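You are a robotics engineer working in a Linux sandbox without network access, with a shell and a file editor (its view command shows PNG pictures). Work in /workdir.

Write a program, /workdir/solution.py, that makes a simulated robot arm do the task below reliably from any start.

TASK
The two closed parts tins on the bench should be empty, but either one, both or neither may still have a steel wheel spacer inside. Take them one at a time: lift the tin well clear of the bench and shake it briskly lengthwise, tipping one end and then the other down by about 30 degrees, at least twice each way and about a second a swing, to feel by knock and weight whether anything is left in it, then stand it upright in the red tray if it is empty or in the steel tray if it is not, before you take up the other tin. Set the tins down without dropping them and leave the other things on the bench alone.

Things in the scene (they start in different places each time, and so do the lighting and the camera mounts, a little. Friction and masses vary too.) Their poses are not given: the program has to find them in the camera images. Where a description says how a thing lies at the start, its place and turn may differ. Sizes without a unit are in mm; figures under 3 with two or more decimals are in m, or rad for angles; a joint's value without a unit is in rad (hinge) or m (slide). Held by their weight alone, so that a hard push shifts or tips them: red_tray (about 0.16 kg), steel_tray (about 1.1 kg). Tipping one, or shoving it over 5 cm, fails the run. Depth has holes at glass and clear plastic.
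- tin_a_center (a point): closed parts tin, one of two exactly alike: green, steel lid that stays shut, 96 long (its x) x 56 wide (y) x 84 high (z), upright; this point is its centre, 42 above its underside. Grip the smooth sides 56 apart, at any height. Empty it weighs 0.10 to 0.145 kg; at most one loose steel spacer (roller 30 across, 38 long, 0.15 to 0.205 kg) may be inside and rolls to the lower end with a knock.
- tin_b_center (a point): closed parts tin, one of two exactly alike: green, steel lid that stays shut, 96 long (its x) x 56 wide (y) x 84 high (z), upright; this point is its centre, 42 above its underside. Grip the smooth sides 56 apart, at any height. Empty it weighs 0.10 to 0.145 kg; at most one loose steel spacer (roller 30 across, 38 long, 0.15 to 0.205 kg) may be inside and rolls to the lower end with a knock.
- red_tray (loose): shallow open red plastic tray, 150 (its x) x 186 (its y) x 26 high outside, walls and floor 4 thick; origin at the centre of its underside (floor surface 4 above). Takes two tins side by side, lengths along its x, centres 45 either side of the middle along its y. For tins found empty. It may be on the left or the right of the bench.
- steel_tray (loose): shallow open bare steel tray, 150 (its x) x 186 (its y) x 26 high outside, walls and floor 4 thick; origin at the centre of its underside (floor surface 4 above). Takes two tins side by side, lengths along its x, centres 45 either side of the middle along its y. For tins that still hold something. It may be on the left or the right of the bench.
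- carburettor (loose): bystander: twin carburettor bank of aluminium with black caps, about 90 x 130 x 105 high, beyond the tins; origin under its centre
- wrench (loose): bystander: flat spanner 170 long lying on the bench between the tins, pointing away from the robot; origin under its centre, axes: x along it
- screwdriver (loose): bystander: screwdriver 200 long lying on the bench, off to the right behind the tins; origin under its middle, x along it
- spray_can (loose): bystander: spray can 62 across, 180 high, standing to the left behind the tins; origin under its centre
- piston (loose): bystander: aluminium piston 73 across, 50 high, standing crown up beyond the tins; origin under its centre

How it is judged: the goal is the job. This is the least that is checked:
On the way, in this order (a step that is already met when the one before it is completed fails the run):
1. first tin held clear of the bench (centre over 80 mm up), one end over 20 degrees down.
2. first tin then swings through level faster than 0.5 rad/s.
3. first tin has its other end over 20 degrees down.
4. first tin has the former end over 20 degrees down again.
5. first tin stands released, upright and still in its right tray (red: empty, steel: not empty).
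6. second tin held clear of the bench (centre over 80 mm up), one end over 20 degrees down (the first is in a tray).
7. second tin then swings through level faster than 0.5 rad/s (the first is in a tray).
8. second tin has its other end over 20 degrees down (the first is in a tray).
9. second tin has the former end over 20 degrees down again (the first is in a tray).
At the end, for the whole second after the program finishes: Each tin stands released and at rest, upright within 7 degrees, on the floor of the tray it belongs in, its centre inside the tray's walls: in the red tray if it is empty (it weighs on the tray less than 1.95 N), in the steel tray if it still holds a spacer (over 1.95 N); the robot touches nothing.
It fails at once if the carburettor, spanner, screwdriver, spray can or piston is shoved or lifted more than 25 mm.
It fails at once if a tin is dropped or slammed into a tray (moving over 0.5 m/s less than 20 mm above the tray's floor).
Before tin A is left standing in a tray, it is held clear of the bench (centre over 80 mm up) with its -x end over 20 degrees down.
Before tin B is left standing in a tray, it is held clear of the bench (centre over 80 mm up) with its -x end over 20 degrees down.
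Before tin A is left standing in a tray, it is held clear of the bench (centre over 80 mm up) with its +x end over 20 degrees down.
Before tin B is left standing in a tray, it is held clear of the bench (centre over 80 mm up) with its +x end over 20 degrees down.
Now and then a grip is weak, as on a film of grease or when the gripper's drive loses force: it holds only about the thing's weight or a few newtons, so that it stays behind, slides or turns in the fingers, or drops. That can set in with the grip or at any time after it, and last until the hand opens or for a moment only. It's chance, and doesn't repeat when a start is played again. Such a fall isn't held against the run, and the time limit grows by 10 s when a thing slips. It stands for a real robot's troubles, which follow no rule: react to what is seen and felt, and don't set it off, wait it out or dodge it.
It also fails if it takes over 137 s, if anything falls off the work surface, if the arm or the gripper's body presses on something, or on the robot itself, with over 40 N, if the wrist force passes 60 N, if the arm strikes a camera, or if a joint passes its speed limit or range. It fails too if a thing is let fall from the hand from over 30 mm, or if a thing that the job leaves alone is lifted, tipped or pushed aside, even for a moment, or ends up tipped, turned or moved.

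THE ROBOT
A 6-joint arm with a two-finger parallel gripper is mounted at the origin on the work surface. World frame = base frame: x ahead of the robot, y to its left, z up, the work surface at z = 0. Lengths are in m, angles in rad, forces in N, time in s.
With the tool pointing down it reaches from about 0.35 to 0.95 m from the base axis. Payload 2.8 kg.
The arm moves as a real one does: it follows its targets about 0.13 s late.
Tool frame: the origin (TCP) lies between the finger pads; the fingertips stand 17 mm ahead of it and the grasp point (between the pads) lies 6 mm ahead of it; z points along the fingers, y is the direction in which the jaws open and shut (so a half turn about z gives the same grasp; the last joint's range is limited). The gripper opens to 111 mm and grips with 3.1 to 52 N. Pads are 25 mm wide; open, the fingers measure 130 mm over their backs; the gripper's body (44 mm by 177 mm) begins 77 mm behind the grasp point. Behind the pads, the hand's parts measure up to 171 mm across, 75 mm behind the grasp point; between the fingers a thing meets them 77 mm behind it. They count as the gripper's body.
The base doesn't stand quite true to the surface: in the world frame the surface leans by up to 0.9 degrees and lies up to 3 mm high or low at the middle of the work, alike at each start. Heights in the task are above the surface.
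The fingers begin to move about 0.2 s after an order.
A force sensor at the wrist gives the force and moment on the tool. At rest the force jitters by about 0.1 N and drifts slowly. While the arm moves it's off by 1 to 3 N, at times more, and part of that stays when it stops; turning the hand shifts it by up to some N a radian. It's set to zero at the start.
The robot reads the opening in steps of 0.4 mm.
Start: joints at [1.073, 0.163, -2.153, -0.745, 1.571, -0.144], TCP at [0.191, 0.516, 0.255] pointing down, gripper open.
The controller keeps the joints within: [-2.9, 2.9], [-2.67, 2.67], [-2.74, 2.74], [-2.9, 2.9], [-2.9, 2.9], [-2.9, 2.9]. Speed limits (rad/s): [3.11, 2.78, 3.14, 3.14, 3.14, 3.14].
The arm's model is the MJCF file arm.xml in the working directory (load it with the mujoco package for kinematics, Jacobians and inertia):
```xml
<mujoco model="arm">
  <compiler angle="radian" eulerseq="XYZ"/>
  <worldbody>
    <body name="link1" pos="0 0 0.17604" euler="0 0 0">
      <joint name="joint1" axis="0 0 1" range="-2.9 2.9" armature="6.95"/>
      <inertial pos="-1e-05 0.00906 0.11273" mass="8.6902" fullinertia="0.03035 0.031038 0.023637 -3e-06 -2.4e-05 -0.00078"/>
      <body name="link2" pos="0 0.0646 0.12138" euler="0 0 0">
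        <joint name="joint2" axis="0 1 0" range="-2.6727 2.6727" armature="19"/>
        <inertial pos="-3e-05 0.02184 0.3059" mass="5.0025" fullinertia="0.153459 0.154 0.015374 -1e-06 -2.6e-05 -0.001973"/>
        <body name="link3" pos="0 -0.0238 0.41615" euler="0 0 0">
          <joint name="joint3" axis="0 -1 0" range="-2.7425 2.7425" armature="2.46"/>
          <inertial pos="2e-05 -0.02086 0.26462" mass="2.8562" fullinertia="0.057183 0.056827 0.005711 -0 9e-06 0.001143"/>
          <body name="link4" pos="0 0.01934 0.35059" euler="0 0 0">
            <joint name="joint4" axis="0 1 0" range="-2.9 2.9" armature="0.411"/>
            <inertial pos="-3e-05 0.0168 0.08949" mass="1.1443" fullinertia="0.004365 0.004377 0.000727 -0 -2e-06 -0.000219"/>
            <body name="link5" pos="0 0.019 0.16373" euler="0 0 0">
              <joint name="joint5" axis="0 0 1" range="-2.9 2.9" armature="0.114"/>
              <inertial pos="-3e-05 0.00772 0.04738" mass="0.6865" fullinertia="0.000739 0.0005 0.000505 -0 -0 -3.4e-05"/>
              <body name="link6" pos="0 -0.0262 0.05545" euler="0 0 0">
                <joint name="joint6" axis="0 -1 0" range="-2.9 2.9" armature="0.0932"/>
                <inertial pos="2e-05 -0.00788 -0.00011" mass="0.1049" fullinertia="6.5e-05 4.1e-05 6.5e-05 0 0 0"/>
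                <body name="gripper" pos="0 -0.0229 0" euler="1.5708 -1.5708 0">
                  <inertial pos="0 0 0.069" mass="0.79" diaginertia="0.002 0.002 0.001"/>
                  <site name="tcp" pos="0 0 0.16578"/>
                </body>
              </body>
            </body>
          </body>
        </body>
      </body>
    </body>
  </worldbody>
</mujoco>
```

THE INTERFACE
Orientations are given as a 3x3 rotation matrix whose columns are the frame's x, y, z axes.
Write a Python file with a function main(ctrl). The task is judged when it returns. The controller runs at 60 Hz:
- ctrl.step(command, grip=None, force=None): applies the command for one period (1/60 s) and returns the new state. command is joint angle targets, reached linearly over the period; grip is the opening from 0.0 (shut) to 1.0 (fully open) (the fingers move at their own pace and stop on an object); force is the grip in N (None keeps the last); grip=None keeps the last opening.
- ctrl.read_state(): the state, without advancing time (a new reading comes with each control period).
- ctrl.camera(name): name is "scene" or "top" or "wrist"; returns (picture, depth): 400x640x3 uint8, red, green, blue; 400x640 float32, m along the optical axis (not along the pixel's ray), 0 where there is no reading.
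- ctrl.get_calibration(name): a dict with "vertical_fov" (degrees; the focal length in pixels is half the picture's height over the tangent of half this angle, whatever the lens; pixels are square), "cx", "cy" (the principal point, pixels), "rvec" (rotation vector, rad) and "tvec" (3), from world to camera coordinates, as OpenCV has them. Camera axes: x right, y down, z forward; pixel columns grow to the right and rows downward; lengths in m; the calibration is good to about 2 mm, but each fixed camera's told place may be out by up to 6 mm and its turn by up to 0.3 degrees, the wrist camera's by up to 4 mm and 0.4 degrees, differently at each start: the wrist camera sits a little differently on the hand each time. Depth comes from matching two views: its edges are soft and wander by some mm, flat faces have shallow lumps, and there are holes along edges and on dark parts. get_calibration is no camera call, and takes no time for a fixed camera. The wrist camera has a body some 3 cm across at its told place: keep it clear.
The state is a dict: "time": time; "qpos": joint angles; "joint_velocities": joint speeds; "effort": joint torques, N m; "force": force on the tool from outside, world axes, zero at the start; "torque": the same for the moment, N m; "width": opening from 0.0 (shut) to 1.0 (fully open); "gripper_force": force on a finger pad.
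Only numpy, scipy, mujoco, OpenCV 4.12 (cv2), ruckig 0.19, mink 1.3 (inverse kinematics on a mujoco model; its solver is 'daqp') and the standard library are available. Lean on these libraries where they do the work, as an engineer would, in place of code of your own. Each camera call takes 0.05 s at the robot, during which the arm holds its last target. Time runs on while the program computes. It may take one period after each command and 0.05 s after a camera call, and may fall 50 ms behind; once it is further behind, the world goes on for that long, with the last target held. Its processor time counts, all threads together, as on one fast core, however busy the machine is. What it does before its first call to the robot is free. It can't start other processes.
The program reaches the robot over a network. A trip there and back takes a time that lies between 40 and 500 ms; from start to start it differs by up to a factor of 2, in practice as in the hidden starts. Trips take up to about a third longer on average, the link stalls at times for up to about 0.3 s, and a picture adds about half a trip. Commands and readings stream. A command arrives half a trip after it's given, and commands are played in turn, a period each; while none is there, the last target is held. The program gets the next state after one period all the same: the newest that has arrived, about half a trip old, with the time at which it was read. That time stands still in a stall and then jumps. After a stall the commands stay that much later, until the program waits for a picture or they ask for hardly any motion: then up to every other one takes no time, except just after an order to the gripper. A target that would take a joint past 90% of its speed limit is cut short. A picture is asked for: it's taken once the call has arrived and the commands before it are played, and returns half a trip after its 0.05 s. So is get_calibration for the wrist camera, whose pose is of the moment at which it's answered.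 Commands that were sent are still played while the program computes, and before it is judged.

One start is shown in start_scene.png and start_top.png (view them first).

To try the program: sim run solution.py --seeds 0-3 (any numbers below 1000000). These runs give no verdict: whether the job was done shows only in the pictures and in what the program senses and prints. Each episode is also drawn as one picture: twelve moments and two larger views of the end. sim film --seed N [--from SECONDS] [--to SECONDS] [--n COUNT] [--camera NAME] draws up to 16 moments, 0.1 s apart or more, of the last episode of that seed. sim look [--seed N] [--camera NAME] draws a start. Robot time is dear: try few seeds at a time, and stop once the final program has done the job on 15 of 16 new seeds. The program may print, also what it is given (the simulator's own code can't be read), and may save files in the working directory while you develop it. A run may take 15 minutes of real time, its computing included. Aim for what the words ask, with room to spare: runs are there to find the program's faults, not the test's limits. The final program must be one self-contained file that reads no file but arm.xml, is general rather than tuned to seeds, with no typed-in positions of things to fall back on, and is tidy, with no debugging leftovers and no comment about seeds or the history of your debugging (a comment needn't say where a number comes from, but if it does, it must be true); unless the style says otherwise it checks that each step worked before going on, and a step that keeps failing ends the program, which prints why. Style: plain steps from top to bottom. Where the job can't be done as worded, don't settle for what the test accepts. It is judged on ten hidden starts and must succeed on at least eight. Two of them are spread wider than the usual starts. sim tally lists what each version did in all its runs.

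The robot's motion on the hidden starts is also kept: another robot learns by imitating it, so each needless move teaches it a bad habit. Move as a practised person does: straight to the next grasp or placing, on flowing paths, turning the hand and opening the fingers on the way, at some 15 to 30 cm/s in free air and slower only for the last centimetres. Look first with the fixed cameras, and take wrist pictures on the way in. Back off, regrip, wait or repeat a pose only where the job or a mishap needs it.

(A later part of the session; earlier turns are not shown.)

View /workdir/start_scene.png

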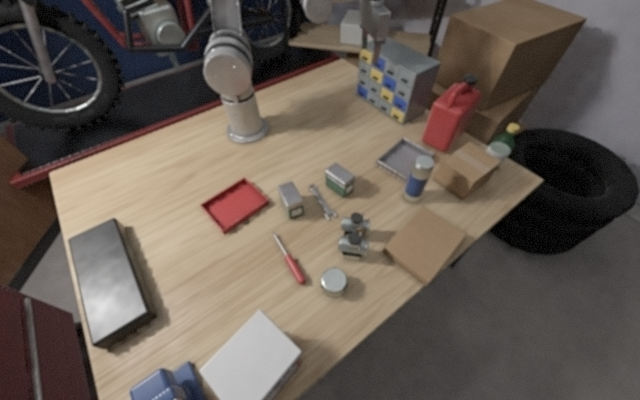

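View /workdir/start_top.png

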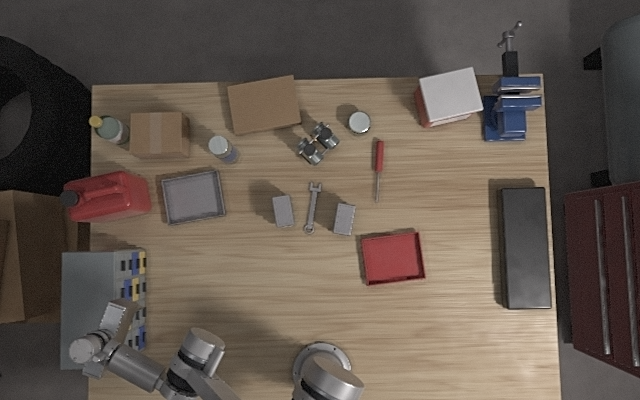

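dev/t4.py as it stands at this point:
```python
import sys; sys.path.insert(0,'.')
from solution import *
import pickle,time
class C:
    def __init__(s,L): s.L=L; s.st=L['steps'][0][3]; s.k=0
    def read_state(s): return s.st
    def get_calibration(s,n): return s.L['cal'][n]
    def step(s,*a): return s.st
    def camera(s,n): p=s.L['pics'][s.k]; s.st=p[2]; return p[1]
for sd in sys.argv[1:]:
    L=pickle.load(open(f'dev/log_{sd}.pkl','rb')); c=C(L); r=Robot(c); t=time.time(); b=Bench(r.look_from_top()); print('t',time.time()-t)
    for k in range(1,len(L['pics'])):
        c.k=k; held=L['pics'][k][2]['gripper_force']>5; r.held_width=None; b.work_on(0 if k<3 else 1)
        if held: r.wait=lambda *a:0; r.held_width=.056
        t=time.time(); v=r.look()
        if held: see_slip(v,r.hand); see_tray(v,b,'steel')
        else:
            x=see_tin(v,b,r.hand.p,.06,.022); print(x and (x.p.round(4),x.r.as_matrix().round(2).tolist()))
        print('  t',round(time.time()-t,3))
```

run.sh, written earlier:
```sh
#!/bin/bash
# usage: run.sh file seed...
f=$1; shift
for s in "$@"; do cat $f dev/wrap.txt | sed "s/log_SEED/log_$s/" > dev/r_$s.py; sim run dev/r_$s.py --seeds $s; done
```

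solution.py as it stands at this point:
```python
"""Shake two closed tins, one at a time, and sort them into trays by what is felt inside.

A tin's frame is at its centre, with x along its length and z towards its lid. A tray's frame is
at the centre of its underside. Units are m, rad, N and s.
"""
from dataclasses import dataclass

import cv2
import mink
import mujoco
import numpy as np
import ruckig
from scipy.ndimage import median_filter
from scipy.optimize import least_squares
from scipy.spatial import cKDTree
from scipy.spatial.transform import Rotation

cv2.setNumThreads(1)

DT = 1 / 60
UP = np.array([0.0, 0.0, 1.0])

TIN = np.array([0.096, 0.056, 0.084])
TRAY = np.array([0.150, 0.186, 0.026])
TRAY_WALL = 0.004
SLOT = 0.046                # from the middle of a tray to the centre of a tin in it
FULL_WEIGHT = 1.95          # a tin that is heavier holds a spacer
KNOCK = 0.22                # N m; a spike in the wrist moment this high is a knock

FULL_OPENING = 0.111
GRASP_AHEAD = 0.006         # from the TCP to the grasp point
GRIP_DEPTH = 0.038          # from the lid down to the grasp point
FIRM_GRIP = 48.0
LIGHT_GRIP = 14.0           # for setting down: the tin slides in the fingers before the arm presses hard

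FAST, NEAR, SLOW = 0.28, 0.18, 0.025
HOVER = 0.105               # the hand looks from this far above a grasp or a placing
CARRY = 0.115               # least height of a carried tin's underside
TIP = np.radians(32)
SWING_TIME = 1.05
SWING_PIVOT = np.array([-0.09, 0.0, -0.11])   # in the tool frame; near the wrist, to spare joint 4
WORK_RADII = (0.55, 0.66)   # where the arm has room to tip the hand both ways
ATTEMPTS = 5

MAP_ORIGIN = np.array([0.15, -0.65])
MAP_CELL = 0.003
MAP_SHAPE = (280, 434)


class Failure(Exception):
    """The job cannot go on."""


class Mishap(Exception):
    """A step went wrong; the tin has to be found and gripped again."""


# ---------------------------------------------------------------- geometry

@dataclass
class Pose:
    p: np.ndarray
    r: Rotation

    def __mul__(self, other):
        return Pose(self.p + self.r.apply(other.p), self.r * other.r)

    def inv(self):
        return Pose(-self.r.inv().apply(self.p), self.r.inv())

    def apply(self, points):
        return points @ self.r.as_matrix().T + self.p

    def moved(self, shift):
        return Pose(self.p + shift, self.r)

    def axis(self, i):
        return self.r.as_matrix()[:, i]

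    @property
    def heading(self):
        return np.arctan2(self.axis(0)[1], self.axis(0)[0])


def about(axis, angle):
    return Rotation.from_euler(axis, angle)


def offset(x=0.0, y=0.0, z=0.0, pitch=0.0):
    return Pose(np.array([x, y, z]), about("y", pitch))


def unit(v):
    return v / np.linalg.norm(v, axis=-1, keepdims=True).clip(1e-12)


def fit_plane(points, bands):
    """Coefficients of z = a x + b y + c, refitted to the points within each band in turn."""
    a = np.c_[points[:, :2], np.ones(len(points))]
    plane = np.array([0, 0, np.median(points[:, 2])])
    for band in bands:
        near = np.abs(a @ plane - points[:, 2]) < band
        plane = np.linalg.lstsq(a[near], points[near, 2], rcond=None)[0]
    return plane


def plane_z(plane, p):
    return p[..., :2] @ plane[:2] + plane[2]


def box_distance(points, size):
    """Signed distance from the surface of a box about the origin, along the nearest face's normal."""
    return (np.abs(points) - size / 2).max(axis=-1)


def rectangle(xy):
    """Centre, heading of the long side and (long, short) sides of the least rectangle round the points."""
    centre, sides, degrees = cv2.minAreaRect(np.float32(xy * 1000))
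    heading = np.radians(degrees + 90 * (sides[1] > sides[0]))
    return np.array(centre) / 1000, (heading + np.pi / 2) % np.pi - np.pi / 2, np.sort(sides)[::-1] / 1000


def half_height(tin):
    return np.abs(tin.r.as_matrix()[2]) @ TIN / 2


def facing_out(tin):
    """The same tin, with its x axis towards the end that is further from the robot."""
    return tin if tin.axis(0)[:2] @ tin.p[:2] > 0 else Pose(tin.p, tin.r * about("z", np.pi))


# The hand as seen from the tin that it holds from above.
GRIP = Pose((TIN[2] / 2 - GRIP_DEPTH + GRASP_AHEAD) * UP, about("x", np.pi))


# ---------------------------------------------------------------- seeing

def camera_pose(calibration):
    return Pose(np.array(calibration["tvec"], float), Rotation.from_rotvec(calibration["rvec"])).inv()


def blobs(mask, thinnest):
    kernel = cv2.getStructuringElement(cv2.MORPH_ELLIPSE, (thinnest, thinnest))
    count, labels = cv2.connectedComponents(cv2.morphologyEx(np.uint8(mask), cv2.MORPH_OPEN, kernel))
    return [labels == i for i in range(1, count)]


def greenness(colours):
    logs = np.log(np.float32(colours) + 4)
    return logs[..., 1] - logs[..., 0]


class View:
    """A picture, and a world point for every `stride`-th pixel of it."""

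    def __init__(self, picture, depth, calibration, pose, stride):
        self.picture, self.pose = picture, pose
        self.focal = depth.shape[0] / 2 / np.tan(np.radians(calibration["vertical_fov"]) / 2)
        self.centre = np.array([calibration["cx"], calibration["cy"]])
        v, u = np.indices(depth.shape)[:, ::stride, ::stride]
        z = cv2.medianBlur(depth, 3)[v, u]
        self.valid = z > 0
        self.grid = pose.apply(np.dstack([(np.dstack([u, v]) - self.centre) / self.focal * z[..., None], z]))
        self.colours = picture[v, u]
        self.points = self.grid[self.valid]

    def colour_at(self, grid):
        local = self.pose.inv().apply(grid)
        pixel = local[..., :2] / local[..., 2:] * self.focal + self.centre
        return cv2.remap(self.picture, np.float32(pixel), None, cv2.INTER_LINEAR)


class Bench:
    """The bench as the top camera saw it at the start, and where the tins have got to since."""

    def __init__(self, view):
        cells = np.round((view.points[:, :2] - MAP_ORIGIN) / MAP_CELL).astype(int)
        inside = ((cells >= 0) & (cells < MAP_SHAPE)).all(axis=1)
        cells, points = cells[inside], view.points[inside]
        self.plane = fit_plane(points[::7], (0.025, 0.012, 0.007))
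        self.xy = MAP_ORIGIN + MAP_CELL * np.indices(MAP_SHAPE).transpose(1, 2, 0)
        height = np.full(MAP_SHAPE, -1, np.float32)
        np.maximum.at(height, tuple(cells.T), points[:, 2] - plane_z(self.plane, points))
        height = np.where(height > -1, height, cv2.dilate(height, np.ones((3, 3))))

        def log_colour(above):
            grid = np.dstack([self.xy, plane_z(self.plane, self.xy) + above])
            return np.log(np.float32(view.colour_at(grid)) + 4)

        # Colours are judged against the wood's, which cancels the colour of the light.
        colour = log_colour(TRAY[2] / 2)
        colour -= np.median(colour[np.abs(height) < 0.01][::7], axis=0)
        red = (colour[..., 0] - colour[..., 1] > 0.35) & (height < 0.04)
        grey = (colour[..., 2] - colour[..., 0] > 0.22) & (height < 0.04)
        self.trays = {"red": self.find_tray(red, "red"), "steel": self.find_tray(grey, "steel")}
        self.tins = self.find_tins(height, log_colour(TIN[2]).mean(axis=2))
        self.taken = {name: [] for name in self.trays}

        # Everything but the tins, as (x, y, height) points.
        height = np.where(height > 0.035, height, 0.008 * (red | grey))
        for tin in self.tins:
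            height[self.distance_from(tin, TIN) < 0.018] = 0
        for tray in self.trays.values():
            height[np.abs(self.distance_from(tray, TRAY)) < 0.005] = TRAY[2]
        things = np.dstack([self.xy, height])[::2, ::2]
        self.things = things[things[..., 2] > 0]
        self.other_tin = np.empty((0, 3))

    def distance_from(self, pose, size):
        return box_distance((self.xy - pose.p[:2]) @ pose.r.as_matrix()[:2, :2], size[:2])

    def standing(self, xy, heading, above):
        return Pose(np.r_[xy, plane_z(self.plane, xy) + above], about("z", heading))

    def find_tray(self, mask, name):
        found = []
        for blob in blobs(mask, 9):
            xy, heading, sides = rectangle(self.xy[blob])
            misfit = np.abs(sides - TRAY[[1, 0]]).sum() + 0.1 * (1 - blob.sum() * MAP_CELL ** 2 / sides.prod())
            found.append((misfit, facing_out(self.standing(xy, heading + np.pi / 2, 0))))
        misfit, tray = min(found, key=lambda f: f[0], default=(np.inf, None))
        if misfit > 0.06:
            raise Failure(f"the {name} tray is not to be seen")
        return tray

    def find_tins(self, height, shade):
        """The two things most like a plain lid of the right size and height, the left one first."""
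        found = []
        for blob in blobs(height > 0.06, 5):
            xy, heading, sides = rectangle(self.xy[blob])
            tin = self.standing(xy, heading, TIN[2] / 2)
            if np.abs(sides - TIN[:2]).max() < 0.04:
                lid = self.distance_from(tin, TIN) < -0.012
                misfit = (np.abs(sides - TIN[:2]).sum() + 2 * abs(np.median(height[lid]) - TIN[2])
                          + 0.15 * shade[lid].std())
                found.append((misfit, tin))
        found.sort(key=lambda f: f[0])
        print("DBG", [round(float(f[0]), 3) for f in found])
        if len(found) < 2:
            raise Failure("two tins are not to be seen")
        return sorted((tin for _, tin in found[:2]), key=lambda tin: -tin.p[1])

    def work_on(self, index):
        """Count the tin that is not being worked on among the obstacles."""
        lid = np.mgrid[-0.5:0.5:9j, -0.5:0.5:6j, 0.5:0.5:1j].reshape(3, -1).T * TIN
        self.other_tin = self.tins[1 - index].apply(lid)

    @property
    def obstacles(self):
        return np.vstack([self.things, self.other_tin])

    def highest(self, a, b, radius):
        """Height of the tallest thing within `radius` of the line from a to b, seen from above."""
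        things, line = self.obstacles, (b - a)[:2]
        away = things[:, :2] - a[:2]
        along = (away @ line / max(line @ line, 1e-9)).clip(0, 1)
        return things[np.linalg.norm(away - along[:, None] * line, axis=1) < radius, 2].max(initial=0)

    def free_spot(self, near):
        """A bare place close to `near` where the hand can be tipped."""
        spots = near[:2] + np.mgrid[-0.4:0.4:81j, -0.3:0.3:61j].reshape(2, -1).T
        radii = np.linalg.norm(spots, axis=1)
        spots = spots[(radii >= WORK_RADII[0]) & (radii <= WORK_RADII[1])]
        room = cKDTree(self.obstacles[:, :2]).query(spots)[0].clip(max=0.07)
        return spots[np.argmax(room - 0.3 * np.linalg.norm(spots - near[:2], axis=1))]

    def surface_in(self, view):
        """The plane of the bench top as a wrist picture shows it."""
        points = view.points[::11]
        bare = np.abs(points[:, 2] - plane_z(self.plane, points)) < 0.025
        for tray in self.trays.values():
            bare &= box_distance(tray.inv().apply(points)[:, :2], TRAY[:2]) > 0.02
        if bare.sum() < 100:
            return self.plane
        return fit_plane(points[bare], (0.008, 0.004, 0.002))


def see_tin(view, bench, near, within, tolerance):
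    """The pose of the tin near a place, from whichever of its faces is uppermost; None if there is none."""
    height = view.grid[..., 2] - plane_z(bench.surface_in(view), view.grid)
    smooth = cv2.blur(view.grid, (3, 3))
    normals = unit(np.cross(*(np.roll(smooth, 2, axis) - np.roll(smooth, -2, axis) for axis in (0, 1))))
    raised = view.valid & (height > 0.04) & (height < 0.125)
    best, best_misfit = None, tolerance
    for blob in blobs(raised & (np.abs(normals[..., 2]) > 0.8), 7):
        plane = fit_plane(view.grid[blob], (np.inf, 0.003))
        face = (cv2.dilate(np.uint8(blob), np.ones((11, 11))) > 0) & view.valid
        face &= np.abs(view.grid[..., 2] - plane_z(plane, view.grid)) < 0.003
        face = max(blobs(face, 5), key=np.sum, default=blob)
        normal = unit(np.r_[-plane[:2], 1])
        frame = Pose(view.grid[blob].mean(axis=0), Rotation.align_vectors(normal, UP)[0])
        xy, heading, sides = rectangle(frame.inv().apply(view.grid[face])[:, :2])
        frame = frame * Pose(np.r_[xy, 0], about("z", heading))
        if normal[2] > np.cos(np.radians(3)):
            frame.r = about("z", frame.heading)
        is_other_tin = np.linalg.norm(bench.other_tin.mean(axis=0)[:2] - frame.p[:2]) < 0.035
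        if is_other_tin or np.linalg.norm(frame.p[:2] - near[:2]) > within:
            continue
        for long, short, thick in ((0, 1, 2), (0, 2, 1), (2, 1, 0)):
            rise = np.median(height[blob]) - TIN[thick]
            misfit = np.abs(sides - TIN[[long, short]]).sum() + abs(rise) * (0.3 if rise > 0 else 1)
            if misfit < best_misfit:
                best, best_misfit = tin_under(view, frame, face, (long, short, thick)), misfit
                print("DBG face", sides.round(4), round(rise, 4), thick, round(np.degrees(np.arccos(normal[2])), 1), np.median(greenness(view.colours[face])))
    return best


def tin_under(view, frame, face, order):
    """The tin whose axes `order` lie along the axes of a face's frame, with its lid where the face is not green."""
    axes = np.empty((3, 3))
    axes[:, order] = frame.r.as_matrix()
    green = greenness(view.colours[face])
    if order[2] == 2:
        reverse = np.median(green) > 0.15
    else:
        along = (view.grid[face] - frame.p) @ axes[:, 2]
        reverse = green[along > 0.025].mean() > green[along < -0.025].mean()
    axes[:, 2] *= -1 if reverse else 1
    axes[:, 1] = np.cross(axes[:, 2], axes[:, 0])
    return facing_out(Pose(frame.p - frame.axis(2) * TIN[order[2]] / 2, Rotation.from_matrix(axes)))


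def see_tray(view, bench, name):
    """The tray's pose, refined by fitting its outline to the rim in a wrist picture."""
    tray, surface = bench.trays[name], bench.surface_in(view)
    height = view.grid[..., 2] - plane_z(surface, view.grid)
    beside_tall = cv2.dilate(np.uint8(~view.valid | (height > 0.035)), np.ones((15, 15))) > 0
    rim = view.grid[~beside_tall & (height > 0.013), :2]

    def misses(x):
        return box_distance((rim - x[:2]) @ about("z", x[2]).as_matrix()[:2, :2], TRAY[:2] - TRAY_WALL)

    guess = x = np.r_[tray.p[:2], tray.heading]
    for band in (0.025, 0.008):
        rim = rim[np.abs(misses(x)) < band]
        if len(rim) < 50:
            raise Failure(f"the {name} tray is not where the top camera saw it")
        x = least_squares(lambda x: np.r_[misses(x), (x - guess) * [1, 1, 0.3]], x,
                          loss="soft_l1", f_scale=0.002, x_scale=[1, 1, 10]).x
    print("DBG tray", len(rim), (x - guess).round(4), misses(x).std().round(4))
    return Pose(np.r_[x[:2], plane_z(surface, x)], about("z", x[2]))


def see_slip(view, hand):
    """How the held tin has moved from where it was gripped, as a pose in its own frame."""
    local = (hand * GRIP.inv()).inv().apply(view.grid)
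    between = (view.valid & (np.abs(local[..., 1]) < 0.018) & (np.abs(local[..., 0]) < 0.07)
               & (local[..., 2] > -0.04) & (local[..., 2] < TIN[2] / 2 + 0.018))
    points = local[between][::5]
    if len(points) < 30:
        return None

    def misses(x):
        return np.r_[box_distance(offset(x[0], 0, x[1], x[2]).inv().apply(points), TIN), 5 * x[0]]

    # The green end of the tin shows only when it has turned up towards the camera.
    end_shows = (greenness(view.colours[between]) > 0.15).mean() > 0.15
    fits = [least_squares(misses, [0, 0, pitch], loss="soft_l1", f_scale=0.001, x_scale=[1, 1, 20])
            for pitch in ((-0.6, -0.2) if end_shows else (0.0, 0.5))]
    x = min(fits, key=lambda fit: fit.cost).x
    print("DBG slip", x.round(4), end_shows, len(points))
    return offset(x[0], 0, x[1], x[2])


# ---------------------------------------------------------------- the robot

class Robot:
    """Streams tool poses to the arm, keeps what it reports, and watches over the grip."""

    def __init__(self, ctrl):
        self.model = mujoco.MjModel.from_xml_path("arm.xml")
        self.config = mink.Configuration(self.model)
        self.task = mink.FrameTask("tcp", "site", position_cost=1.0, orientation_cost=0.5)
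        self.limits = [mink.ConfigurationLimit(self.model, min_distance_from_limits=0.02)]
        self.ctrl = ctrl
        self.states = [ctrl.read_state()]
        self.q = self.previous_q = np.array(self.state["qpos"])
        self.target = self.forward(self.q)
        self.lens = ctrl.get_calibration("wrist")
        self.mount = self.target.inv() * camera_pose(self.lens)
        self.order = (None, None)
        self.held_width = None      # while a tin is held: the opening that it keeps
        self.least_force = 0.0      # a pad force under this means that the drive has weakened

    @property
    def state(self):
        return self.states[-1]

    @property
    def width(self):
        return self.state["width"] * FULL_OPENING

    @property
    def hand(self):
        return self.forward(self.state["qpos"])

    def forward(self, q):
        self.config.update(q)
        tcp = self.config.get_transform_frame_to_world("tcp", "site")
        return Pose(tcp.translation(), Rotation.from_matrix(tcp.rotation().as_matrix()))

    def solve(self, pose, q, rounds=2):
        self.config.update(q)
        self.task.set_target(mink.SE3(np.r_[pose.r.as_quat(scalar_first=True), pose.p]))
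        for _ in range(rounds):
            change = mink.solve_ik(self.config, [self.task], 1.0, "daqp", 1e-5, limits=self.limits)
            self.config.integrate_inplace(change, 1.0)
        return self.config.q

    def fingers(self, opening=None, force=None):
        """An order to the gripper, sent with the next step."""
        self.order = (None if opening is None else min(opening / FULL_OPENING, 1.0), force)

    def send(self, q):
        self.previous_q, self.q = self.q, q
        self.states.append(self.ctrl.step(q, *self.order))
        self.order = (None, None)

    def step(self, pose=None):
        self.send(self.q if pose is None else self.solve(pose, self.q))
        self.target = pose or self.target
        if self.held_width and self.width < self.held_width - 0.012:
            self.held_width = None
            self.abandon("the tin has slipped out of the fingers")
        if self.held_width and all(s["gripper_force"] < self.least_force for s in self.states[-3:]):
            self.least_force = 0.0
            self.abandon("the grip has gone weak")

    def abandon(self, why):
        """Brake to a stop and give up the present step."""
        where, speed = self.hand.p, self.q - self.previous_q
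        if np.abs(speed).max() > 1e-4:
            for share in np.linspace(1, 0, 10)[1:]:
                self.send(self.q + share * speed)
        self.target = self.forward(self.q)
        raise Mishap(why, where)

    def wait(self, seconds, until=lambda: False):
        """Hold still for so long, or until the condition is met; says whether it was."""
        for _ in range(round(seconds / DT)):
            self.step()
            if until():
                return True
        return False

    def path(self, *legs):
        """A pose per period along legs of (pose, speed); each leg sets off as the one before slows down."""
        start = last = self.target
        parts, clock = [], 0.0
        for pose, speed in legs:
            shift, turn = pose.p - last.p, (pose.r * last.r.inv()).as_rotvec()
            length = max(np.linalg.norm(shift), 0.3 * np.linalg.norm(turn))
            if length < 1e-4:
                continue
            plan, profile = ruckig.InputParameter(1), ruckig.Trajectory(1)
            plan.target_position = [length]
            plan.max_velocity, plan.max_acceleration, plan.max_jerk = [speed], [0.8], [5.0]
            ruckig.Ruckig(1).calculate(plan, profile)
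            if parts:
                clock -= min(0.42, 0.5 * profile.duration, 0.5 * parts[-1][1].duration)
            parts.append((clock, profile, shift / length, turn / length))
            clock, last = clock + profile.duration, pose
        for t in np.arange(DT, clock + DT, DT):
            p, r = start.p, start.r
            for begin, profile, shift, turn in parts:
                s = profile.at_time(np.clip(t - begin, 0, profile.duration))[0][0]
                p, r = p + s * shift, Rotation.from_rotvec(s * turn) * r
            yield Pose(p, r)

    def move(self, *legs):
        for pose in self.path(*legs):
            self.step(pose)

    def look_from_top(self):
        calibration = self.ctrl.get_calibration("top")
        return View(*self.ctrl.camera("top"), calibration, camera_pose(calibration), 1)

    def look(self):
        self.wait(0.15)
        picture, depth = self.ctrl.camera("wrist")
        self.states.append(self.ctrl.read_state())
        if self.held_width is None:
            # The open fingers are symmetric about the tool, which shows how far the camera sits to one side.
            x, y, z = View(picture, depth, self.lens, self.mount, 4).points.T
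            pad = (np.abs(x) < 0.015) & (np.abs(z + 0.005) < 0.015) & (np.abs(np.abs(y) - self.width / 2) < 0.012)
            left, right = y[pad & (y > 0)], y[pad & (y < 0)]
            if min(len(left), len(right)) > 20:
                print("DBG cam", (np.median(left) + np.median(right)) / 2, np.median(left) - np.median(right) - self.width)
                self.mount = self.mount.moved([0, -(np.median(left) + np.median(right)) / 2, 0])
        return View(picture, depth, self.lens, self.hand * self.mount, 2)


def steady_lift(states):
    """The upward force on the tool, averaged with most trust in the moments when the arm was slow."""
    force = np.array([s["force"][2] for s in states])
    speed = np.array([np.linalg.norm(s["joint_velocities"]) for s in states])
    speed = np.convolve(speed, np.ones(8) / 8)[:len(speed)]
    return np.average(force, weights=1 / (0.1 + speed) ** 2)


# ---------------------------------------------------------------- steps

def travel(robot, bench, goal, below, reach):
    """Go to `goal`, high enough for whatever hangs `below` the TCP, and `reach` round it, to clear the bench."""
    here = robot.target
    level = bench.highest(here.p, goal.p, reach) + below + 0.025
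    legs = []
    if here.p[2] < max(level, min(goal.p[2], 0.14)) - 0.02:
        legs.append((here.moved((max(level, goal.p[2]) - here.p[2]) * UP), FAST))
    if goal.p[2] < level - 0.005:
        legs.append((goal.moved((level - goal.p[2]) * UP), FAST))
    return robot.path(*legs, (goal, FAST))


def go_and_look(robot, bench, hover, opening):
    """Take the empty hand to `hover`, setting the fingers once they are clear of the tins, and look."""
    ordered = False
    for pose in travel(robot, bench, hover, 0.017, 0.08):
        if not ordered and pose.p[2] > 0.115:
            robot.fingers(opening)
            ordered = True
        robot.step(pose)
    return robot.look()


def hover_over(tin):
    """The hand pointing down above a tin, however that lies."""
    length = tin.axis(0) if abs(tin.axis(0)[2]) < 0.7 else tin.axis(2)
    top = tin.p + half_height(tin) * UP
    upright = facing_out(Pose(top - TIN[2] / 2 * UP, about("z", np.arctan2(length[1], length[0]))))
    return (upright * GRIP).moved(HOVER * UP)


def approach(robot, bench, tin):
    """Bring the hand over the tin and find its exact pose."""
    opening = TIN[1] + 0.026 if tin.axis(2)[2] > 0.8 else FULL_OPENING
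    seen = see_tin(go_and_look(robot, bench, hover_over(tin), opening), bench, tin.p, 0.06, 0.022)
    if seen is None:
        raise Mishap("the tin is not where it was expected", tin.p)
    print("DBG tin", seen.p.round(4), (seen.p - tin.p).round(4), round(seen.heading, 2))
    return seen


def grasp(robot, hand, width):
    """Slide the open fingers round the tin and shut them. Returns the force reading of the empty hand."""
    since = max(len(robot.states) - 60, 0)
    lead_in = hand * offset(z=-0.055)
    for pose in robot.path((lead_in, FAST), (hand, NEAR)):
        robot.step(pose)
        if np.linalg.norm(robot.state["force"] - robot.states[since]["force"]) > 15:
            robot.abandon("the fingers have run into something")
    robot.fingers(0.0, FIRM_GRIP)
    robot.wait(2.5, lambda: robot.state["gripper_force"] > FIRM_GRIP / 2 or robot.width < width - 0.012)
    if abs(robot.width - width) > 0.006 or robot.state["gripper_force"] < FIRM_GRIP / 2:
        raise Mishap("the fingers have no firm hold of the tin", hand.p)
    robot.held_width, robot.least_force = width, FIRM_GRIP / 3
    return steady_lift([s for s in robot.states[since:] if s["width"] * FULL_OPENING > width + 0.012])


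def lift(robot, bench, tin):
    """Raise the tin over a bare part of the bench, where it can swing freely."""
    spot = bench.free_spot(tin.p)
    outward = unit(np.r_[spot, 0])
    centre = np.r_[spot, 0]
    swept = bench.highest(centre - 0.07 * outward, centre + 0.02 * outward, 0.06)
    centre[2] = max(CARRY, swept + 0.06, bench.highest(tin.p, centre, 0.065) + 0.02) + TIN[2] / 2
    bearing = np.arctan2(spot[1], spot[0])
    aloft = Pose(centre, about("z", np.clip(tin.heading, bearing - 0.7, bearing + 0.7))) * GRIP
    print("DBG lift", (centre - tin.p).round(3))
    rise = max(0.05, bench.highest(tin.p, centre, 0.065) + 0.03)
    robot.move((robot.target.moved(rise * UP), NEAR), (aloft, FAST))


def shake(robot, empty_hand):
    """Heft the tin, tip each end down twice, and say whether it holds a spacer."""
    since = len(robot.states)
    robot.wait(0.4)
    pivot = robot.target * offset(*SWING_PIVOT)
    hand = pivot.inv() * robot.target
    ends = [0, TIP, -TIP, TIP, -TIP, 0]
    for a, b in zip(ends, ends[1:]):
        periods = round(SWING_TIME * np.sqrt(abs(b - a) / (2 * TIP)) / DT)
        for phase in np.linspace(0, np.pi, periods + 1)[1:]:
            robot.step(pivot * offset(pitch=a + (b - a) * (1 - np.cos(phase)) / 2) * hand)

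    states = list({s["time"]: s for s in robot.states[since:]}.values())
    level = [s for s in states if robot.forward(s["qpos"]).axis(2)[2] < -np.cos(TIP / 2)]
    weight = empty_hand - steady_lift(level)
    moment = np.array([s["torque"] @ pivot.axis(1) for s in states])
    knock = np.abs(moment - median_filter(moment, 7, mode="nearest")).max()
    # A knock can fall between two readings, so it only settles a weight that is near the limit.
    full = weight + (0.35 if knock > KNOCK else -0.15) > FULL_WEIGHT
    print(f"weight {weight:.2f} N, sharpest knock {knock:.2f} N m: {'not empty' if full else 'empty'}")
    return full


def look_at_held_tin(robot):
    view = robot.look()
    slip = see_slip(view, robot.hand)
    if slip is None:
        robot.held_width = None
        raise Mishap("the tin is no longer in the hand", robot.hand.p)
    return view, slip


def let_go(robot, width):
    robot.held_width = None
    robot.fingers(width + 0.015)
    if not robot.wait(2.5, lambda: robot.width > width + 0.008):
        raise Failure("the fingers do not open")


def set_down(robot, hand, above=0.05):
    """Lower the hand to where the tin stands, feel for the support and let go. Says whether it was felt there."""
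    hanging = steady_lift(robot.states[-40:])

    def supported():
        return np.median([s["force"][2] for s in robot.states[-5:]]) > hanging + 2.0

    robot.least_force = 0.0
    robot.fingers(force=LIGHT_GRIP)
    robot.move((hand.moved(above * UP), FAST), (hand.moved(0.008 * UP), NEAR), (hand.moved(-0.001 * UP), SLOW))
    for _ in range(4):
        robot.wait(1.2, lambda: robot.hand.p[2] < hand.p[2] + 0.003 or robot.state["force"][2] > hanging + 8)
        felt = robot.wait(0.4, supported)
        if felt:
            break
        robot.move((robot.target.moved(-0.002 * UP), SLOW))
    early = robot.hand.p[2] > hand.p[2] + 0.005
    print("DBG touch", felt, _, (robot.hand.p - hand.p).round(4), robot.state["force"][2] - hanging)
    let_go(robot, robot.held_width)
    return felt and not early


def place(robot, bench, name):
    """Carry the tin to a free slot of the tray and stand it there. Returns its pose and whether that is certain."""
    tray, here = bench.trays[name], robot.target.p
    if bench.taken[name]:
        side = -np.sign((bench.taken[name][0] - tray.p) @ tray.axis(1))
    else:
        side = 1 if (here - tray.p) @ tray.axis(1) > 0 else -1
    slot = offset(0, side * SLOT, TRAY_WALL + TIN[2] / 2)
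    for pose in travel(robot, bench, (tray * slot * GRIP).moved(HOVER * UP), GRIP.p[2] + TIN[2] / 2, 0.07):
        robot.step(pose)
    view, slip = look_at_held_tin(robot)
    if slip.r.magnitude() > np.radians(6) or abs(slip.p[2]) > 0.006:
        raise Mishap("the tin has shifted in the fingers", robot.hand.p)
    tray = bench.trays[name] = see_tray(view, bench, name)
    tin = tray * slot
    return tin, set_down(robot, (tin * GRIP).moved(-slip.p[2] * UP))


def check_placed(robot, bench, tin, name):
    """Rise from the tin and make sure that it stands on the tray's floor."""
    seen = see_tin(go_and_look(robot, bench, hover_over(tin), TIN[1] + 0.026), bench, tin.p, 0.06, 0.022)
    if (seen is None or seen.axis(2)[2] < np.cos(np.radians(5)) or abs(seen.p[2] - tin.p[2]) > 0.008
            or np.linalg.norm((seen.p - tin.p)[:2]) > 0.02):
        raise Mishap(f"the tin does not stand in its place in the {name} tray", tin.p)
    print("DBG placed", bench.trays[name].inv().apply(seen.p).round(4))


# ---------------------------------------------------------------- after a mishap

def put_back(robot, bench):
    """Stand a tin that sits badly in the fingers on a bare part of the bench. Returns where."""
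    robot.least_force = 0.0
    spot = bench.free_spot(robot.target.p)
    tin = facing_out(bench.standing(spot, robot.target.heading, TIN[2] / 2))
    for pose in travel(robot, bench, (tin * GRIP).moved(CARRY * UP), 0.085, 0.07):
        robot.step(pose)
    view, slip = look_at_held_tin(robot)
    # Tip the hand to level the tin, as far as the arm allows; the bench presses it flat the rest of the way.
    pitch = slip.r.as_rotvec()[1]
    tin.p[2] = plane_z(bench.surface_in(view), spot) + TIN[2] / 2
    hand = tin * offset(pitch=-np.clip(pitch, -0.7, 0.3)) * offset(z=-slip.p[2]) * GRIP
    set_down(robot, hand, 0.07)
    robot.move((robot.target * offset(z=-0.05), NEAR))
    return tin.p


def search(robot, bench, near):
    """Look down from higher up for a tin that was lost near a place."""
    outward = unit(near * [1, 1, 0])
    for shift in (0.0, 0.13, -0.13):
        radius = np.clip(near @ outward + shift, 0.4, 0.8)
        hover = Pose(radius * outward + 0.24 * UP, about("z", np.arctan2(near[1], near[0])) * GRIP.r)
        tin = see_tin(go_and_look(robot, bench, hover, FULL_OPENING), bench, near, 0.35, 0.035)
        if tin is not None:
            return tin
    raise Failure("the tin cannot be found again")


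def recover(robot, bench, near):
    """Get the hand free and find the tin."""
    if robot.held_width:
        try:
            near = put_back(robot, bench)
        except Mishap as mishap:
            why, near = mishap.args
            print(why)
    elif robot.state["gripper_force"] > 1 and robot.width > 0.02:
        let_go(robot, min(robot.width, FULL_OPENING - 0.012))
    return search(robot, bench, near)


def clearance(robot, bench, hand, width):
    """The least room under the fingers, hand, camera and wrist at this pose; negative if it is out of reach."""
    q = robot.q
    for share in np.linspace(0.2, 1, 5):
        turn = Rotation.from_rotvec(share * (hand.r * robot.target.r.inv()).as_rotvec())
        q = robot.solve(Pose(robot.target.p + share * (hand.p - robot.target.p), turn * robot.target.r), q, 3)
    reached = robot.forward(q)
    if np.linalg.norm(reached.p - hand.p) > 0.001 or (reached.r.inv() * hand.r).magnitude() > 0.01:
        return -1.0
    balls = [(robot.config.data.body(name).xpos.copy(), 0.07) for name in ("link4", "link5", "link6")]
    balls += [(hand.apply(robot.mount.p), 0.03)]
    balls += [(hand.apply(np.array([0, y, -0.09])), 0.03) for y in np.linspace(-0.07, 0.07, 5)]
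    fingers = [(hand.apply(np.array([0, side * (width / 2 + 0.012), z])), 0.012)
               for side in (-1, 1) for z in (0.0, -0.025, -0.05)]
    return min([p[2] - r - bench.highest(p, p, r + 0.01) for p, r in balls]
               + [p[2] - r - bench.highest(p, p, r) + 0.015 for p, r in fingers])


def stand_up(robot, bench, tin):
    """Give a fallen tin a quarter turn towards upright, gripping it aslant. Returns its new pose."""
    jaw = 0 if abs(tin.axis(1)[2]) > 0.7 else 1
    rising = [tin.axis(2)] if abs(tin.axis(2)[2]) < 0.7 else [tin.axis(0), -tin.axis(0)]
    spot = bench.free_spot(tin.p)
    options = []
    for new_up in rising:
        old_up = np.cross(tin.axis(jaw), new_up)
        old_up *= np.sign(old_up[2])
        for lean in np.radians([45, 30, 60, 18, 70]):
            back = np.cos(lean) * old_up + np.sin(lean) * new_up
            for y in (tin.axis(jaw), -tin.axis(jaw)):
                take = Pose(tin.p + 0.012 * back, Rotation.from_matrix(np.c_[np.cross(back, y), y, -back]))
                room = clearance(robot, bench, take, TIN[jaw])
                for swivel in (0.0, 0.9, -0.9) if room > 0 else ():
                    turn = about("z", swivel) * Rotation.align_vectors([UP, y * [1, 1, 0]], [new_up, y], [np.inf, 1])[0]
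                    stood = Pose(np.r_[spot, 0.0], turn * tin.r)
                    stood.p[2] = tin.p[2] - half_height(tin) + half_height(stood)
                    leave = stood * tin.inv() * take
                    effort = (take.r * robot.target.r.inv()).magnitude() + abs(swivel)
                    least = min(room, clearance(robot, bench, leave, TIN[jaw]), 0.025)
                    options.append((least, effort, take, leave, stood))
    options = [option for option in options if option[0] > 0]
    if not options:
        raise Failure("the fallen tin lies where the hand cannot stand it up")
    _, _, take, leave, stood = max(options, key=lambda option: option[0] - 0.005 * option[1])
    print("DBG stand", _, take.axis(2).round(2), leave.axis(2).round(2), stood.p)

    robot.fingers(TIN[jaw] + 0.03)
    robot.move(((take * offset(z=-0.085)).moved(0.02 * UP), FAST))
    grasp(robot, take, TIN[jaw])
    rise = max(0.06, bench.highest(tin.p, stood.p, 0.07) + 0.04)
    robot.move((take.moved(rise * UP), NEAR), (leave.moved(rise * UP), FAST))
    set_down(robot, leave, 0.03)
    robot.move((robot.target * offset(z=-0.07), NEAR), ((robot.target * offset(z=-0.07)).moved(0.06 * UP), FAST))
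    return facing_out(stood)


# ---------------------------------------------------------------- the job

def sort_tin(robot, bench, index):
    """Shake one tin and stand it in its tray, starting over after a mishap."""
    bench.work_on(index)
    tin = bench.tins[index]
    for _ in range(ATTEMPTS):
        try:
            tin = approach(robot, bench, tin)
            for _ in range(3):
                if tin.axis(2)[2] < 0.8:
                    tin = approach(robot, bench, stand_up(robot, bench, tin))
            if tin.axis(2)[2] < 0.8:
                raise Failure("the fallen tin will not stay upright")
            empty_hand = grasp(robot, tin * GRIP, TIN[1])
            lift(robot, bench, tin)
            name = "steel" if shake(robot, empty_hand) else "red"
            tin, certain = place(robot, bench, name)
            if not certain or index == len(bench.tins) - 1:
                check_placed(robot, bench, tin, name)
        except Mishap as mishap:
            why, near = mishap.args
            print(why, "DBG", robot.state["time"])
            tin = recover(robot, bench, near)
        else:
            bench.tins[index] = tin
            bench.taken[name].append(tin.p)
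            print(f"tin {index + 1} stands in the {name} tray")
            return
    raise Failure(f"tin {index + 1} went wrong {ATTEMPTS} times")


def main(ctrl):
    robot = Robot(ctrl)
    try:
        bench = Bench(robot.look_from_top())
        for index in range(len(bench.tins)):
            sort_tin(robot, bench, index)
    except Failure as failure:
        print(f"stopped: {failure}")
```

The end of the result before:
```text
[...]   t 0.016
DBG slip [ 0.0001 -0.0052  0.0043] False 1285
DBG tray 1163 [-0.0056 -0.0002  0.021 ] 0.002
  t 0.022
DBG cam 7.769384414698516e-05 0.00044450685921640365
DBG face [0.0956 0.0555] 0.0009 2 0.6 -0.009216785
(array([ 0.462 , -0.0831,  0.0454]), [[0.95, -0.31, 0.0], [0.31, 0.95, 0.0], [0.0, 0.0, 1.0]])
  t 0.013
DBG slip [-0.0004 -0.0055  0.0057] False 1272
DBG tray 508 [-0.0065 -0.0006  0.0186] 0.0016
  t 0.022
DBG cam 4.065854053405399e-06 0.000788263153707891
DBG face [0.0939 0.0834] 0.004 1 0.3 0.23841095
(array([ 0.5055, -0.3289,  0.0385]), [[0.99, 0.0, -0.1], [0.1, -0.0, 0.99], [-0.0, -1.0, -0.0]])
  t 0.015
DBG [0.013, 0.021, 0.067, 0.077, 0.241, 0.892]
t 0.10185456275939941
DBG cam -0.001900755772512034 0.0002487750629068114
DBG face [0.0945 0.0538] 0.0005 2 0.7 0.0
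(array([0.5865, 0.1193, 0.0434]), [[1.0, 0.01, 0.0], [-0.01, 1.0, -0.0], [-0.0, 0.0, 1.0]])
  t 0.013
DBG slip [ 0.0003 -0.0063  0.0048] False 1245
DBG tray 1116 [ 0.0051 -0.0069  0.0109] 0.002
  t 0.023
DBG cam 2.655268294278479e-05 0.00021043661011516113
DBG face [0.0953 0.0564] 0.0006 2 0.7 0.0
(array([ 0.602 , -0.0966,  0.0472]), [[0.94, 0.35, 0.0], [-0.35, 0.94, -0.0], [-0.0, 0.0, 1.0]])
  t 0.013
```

```bash
cd /workdir; sed -i 's/return logs\[..., 1\] - logs\[..., 0\]/return logs[..., 1] - (logs[..., 0] + logs[..., 2]) \/ 2/; s/np.median(green) > 0.15/np.median(green) > GREEN/; s/between\]) > 0.15)/between]) > GREEN)/; s/^KNOCK = .*/&\nGREEN = 0.09                # greenness above which a colour is the paint of a tin/' solution.py; python dev/t4.py 0 | grep face; time dev/run.sh solution.py 1 2 3 4
```

```text
DBG face [0.0953 0.0549] 0.0009 2 0.6 -0.013294697
DBG face [0.0956 0.0555] 0.0009 2 0.6 -0.01365757
DBG face [0.0939 0.0834] 0.004 1 0.3 0.18381166
seed 1: ran (37.9 s, 0.18 s of it while the program computed)
  peaks (forces smoothed over 0.04 s; joint_speed as a share of its limit): {'wrist_N': 23.65, 'joint_speed': 0.8}
  printed:
    DBG [0.013, 0.021, 0.067, 0.077, 0.241, 0.892]
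    DBG cam -0.0019904835304837692 0.0007734416859915272
    DBG face [0.094  0.0538] 0.0006 2 0.8 -0.004444599
    DBG tin [0.5859 0.1194 0.0432] [ 0.0069 -0.0106  0.0058] -0.02
    DBG lift [0.    0.01  0.114]
    weight 1.51 N, sharpest knock 0.15 N m: empty
    DBG slip [ 0.003   0.0031 -0.0029] False 1375
    DBG tray 1135 [ 0.0045 -0.0123  0.0074] 0.0018
    DBG touch True 0 [-0.0019  0.0005  0.0006] 18.09899835527326
    tin 1 stands in the red tray
    DBG cam -5.1122299401885896e-05 0.0005591799432852346
    DBG face [0.0941 0.0549] 0.0006 2 0.6 -0.004606724
    DBG tin [ 0.6009 -0.0983  0.0466] [ 0.006  -0.0029  0.007 ] -0.37
    DBG lift [0.   0.   0.11]
    weight 3.08 N, sharpest knock 0.29 N m: not empty
    DBG slip [ 0.0007  0.0015 -0.0042] False 1329
    DBG tray 1490 [ 0.004  -0.0055  0.0137] 0.0021
    DBG touch True 1 [-0.0001 -0.0001 -0.0009] 3.040414080405683
    DBG cam 2.2319474667489153e-05 0.0005974130225031293
    DBG face [0.0941 0.0551] 0.0046 2 0.4 -0.0046827793
    DBG placed [0.0016 0.0459 0.0454]
    tin 2 stands in the steel tray
seed 1 drawn, picture: /workdir/pics/film_5_1.png
1 run
seed 2: ran (38.13 s, 0.19 s of it while the program computed)
  peaks (forces smoothed over 0.04 s; joint_speed as a share of its limit): {'wrist_N': 14.68, 'joint_speed': 0.81}
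  printed:
    DBG [0.012, 0.015, 0.067, 0.073, 0.255, 0.909]
    DBG cam 0.0013134052388208486 0.00032514466735748815
    DBG face [0.0944 0.054 ] 0.0005 2 1.1 -0.013825893
    DBG tin [0.5608 0.0996 0.042 ] [-0.0092 -0.0004 -0.0071] -0.05
    DBG lift [0.    0.    0.115]
    weight 1.55 N, sharpest knock 0.14 N m: empty
    DBG slip [ 0.0032  0.0021 -0.0048] False 1393
    DBG tray 1037 [-0.0098 -0.0046 -0.0008] 0.0019
    DBG touch True 0 [-0.0007  0.0003  0.0004] 16.51579009470066
    tin 1 stands in the red tray
    DBG cam 8.401305800001535e-07 0.00035103301108378726
    DBG face [0.0948 0.0548] 0.0006 2 0.9 -0.011628628
    DBG tin [ 0.5635 -0.1001  0.0446] [-0.0113 -0.001  -0.0069] 0.35
    DBG lift [0.    0.    0.112]
    weight 3.67 N, sharpest knock 1.24 N m: not empty
    DBG slip [0.0005 0.0013 0.0037] False 1332
    DBG tray 1030 [-0.0088 -0.0001 -0.0036] 0.002
    DBG touch True 0 [ 0.0008 -0.0007  0.0005] 8.876007864869008
    DBG cam 2.195683803557502e-05 0.0005136832264545643
    DBG face [0.0952 0.0543] 0.0045 2 0.9 -0.013699532
    DBG placed [0.0028 0.0452 0.0476]
    tin 2 stands in the steel tray
seed 2 drawn, picture: /workdir/pics/film_6_2.png
1 run
seed 3: ran (36.92 s, 0.18 s of it while the program computed)
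  peaks (forces smoothed over 0.04 s; joint_speed as a share of its limit): {'wrist_N': 26.07, 'joint_speed': 0.82}
  printed:
    DBG [0.008, 0.02, 0.103, 0.11, 0.221, 0.9]
    DBG cam 0.0008069198143630801 3.845900552319759e-05
    DBG face [0.0939 0.0541] 0.0005 2 0.5 -0.032789707
    DBG tin [0.5126 0.0457 0.0448] [-0.0012  0.0074  0.0009] -0.4
    DBG lift [0.04  0.    0.112]
    weight 3.52 N, sharpest knock 3.22 N m: not empty
    DBG slip [ 0.003   0.0021 -0.0066] False 1344
    DBG tray 1239 [-0.0012  0.0023  0.0056] 0.0019
    DBG touch True 0 [0.0012 0.0001 0.004 ] 17.176800379227608
    tin 1 stands in the steel tray
    DBG cam 1.1280786354869038e-05 0.00019597210659322295
    DBG face [0.0955 0.0545] 0.0005 2 0.6 -0.03217697
    DBG tin [ 0.5541 -0.0842  0.0475] [0.     0.0032 0.0013] -0.17
    DBG lift [0.    0.    0.109]
    weight 1.29 N, sharpest knock 0.11 N m: empty
    DBG slip [-0.0004  0.0008  0.0008] False 1270
    DBG tray 1127 [-0.0003  0.0059 -0.0126] 0.002
    DBG touch True 0 [-0.0013  0.      0.0001] 2.2937908484930642
    DBG cam -9.914378385912637e-06 0.00012776814723859664
    DBG face [0.095  0.0543] 0.0045 2 0.3 -0.03390169
    DBG placed [-0.0012  0.0473  0.0453]
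    tin 2 stands in the red tray
seed 3 drawn, picture: /workdir/pics/film_7_3.png
1 run
seed 4: ran (38.85 s, 0.18 s of it while the program computed)
  peaks (forces smoothed over 0.04 s; joint_speed as a share of its limit): {'wrist_N': 9.7, 'joint_speed': 0.82}
  printed:
    DBG [0.006, 0.022, 0.098, 0.256, 0.889]
    DBG cam 0.0006679101431754514 0.00026941148153467043
    DBG face [0.0948 0.054 ] 0.0004 2 0.8 -0.03805113
    DBG tin [0.5462 0.1161 0.0394] [ 0.0002 -0.0034 -0.0025] -0.04
    DBG lift [0.    0.    0.118]
    weight 1.60 N, sharpest knock 0.11 N m: empty
    DBG slip [0.0018 0.001  0.0049] False 1206
    DBG tray 1091 [ 0.0011 -0.0078  0.0002] 0.0018
    DBG touch True 0 [0.0008 0.0008 0.0005] 10.200639047076344
    tin 1 stands in the red tray
    DBG cam 9.57290661080662e-05 0.000298543528642628
    DBG face [0.0939 0.0538] 0.0005 2 0.8 -0.03704405
    DBG tin [ 0.587  -0.0713  0.0424] [ 0.0053  0.0008 -0.0018] 0.37
    DBG lift [ 0.    -0.01   0.115]
    weight 1.23 N, sharpest knock 0.16 N m: empty
    DBG slip [0.0001 0.0016 0.0092] False 1178
    DBG tray 622 [-0.      0.0027  0.0004] 0.0016
    DBG touch True 0 [-0.0013 -0.0008 -0.0003] 8.429178927694004
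    DBG cam -7.289656148389695e-06 0.0003866428465688354
    DBG face [0.0945 0.0542] 0.0045 2 0.8 -0.041561604
    DBG placed [-0.0005  0.046   0.0458]
    tin 2 stands in the red tray
seed 4 drawn, picture: /workdir/pics/film_8_4.png
1 run

real	2m4.273s
user	0m0.109s
sys	0m0.021s
```

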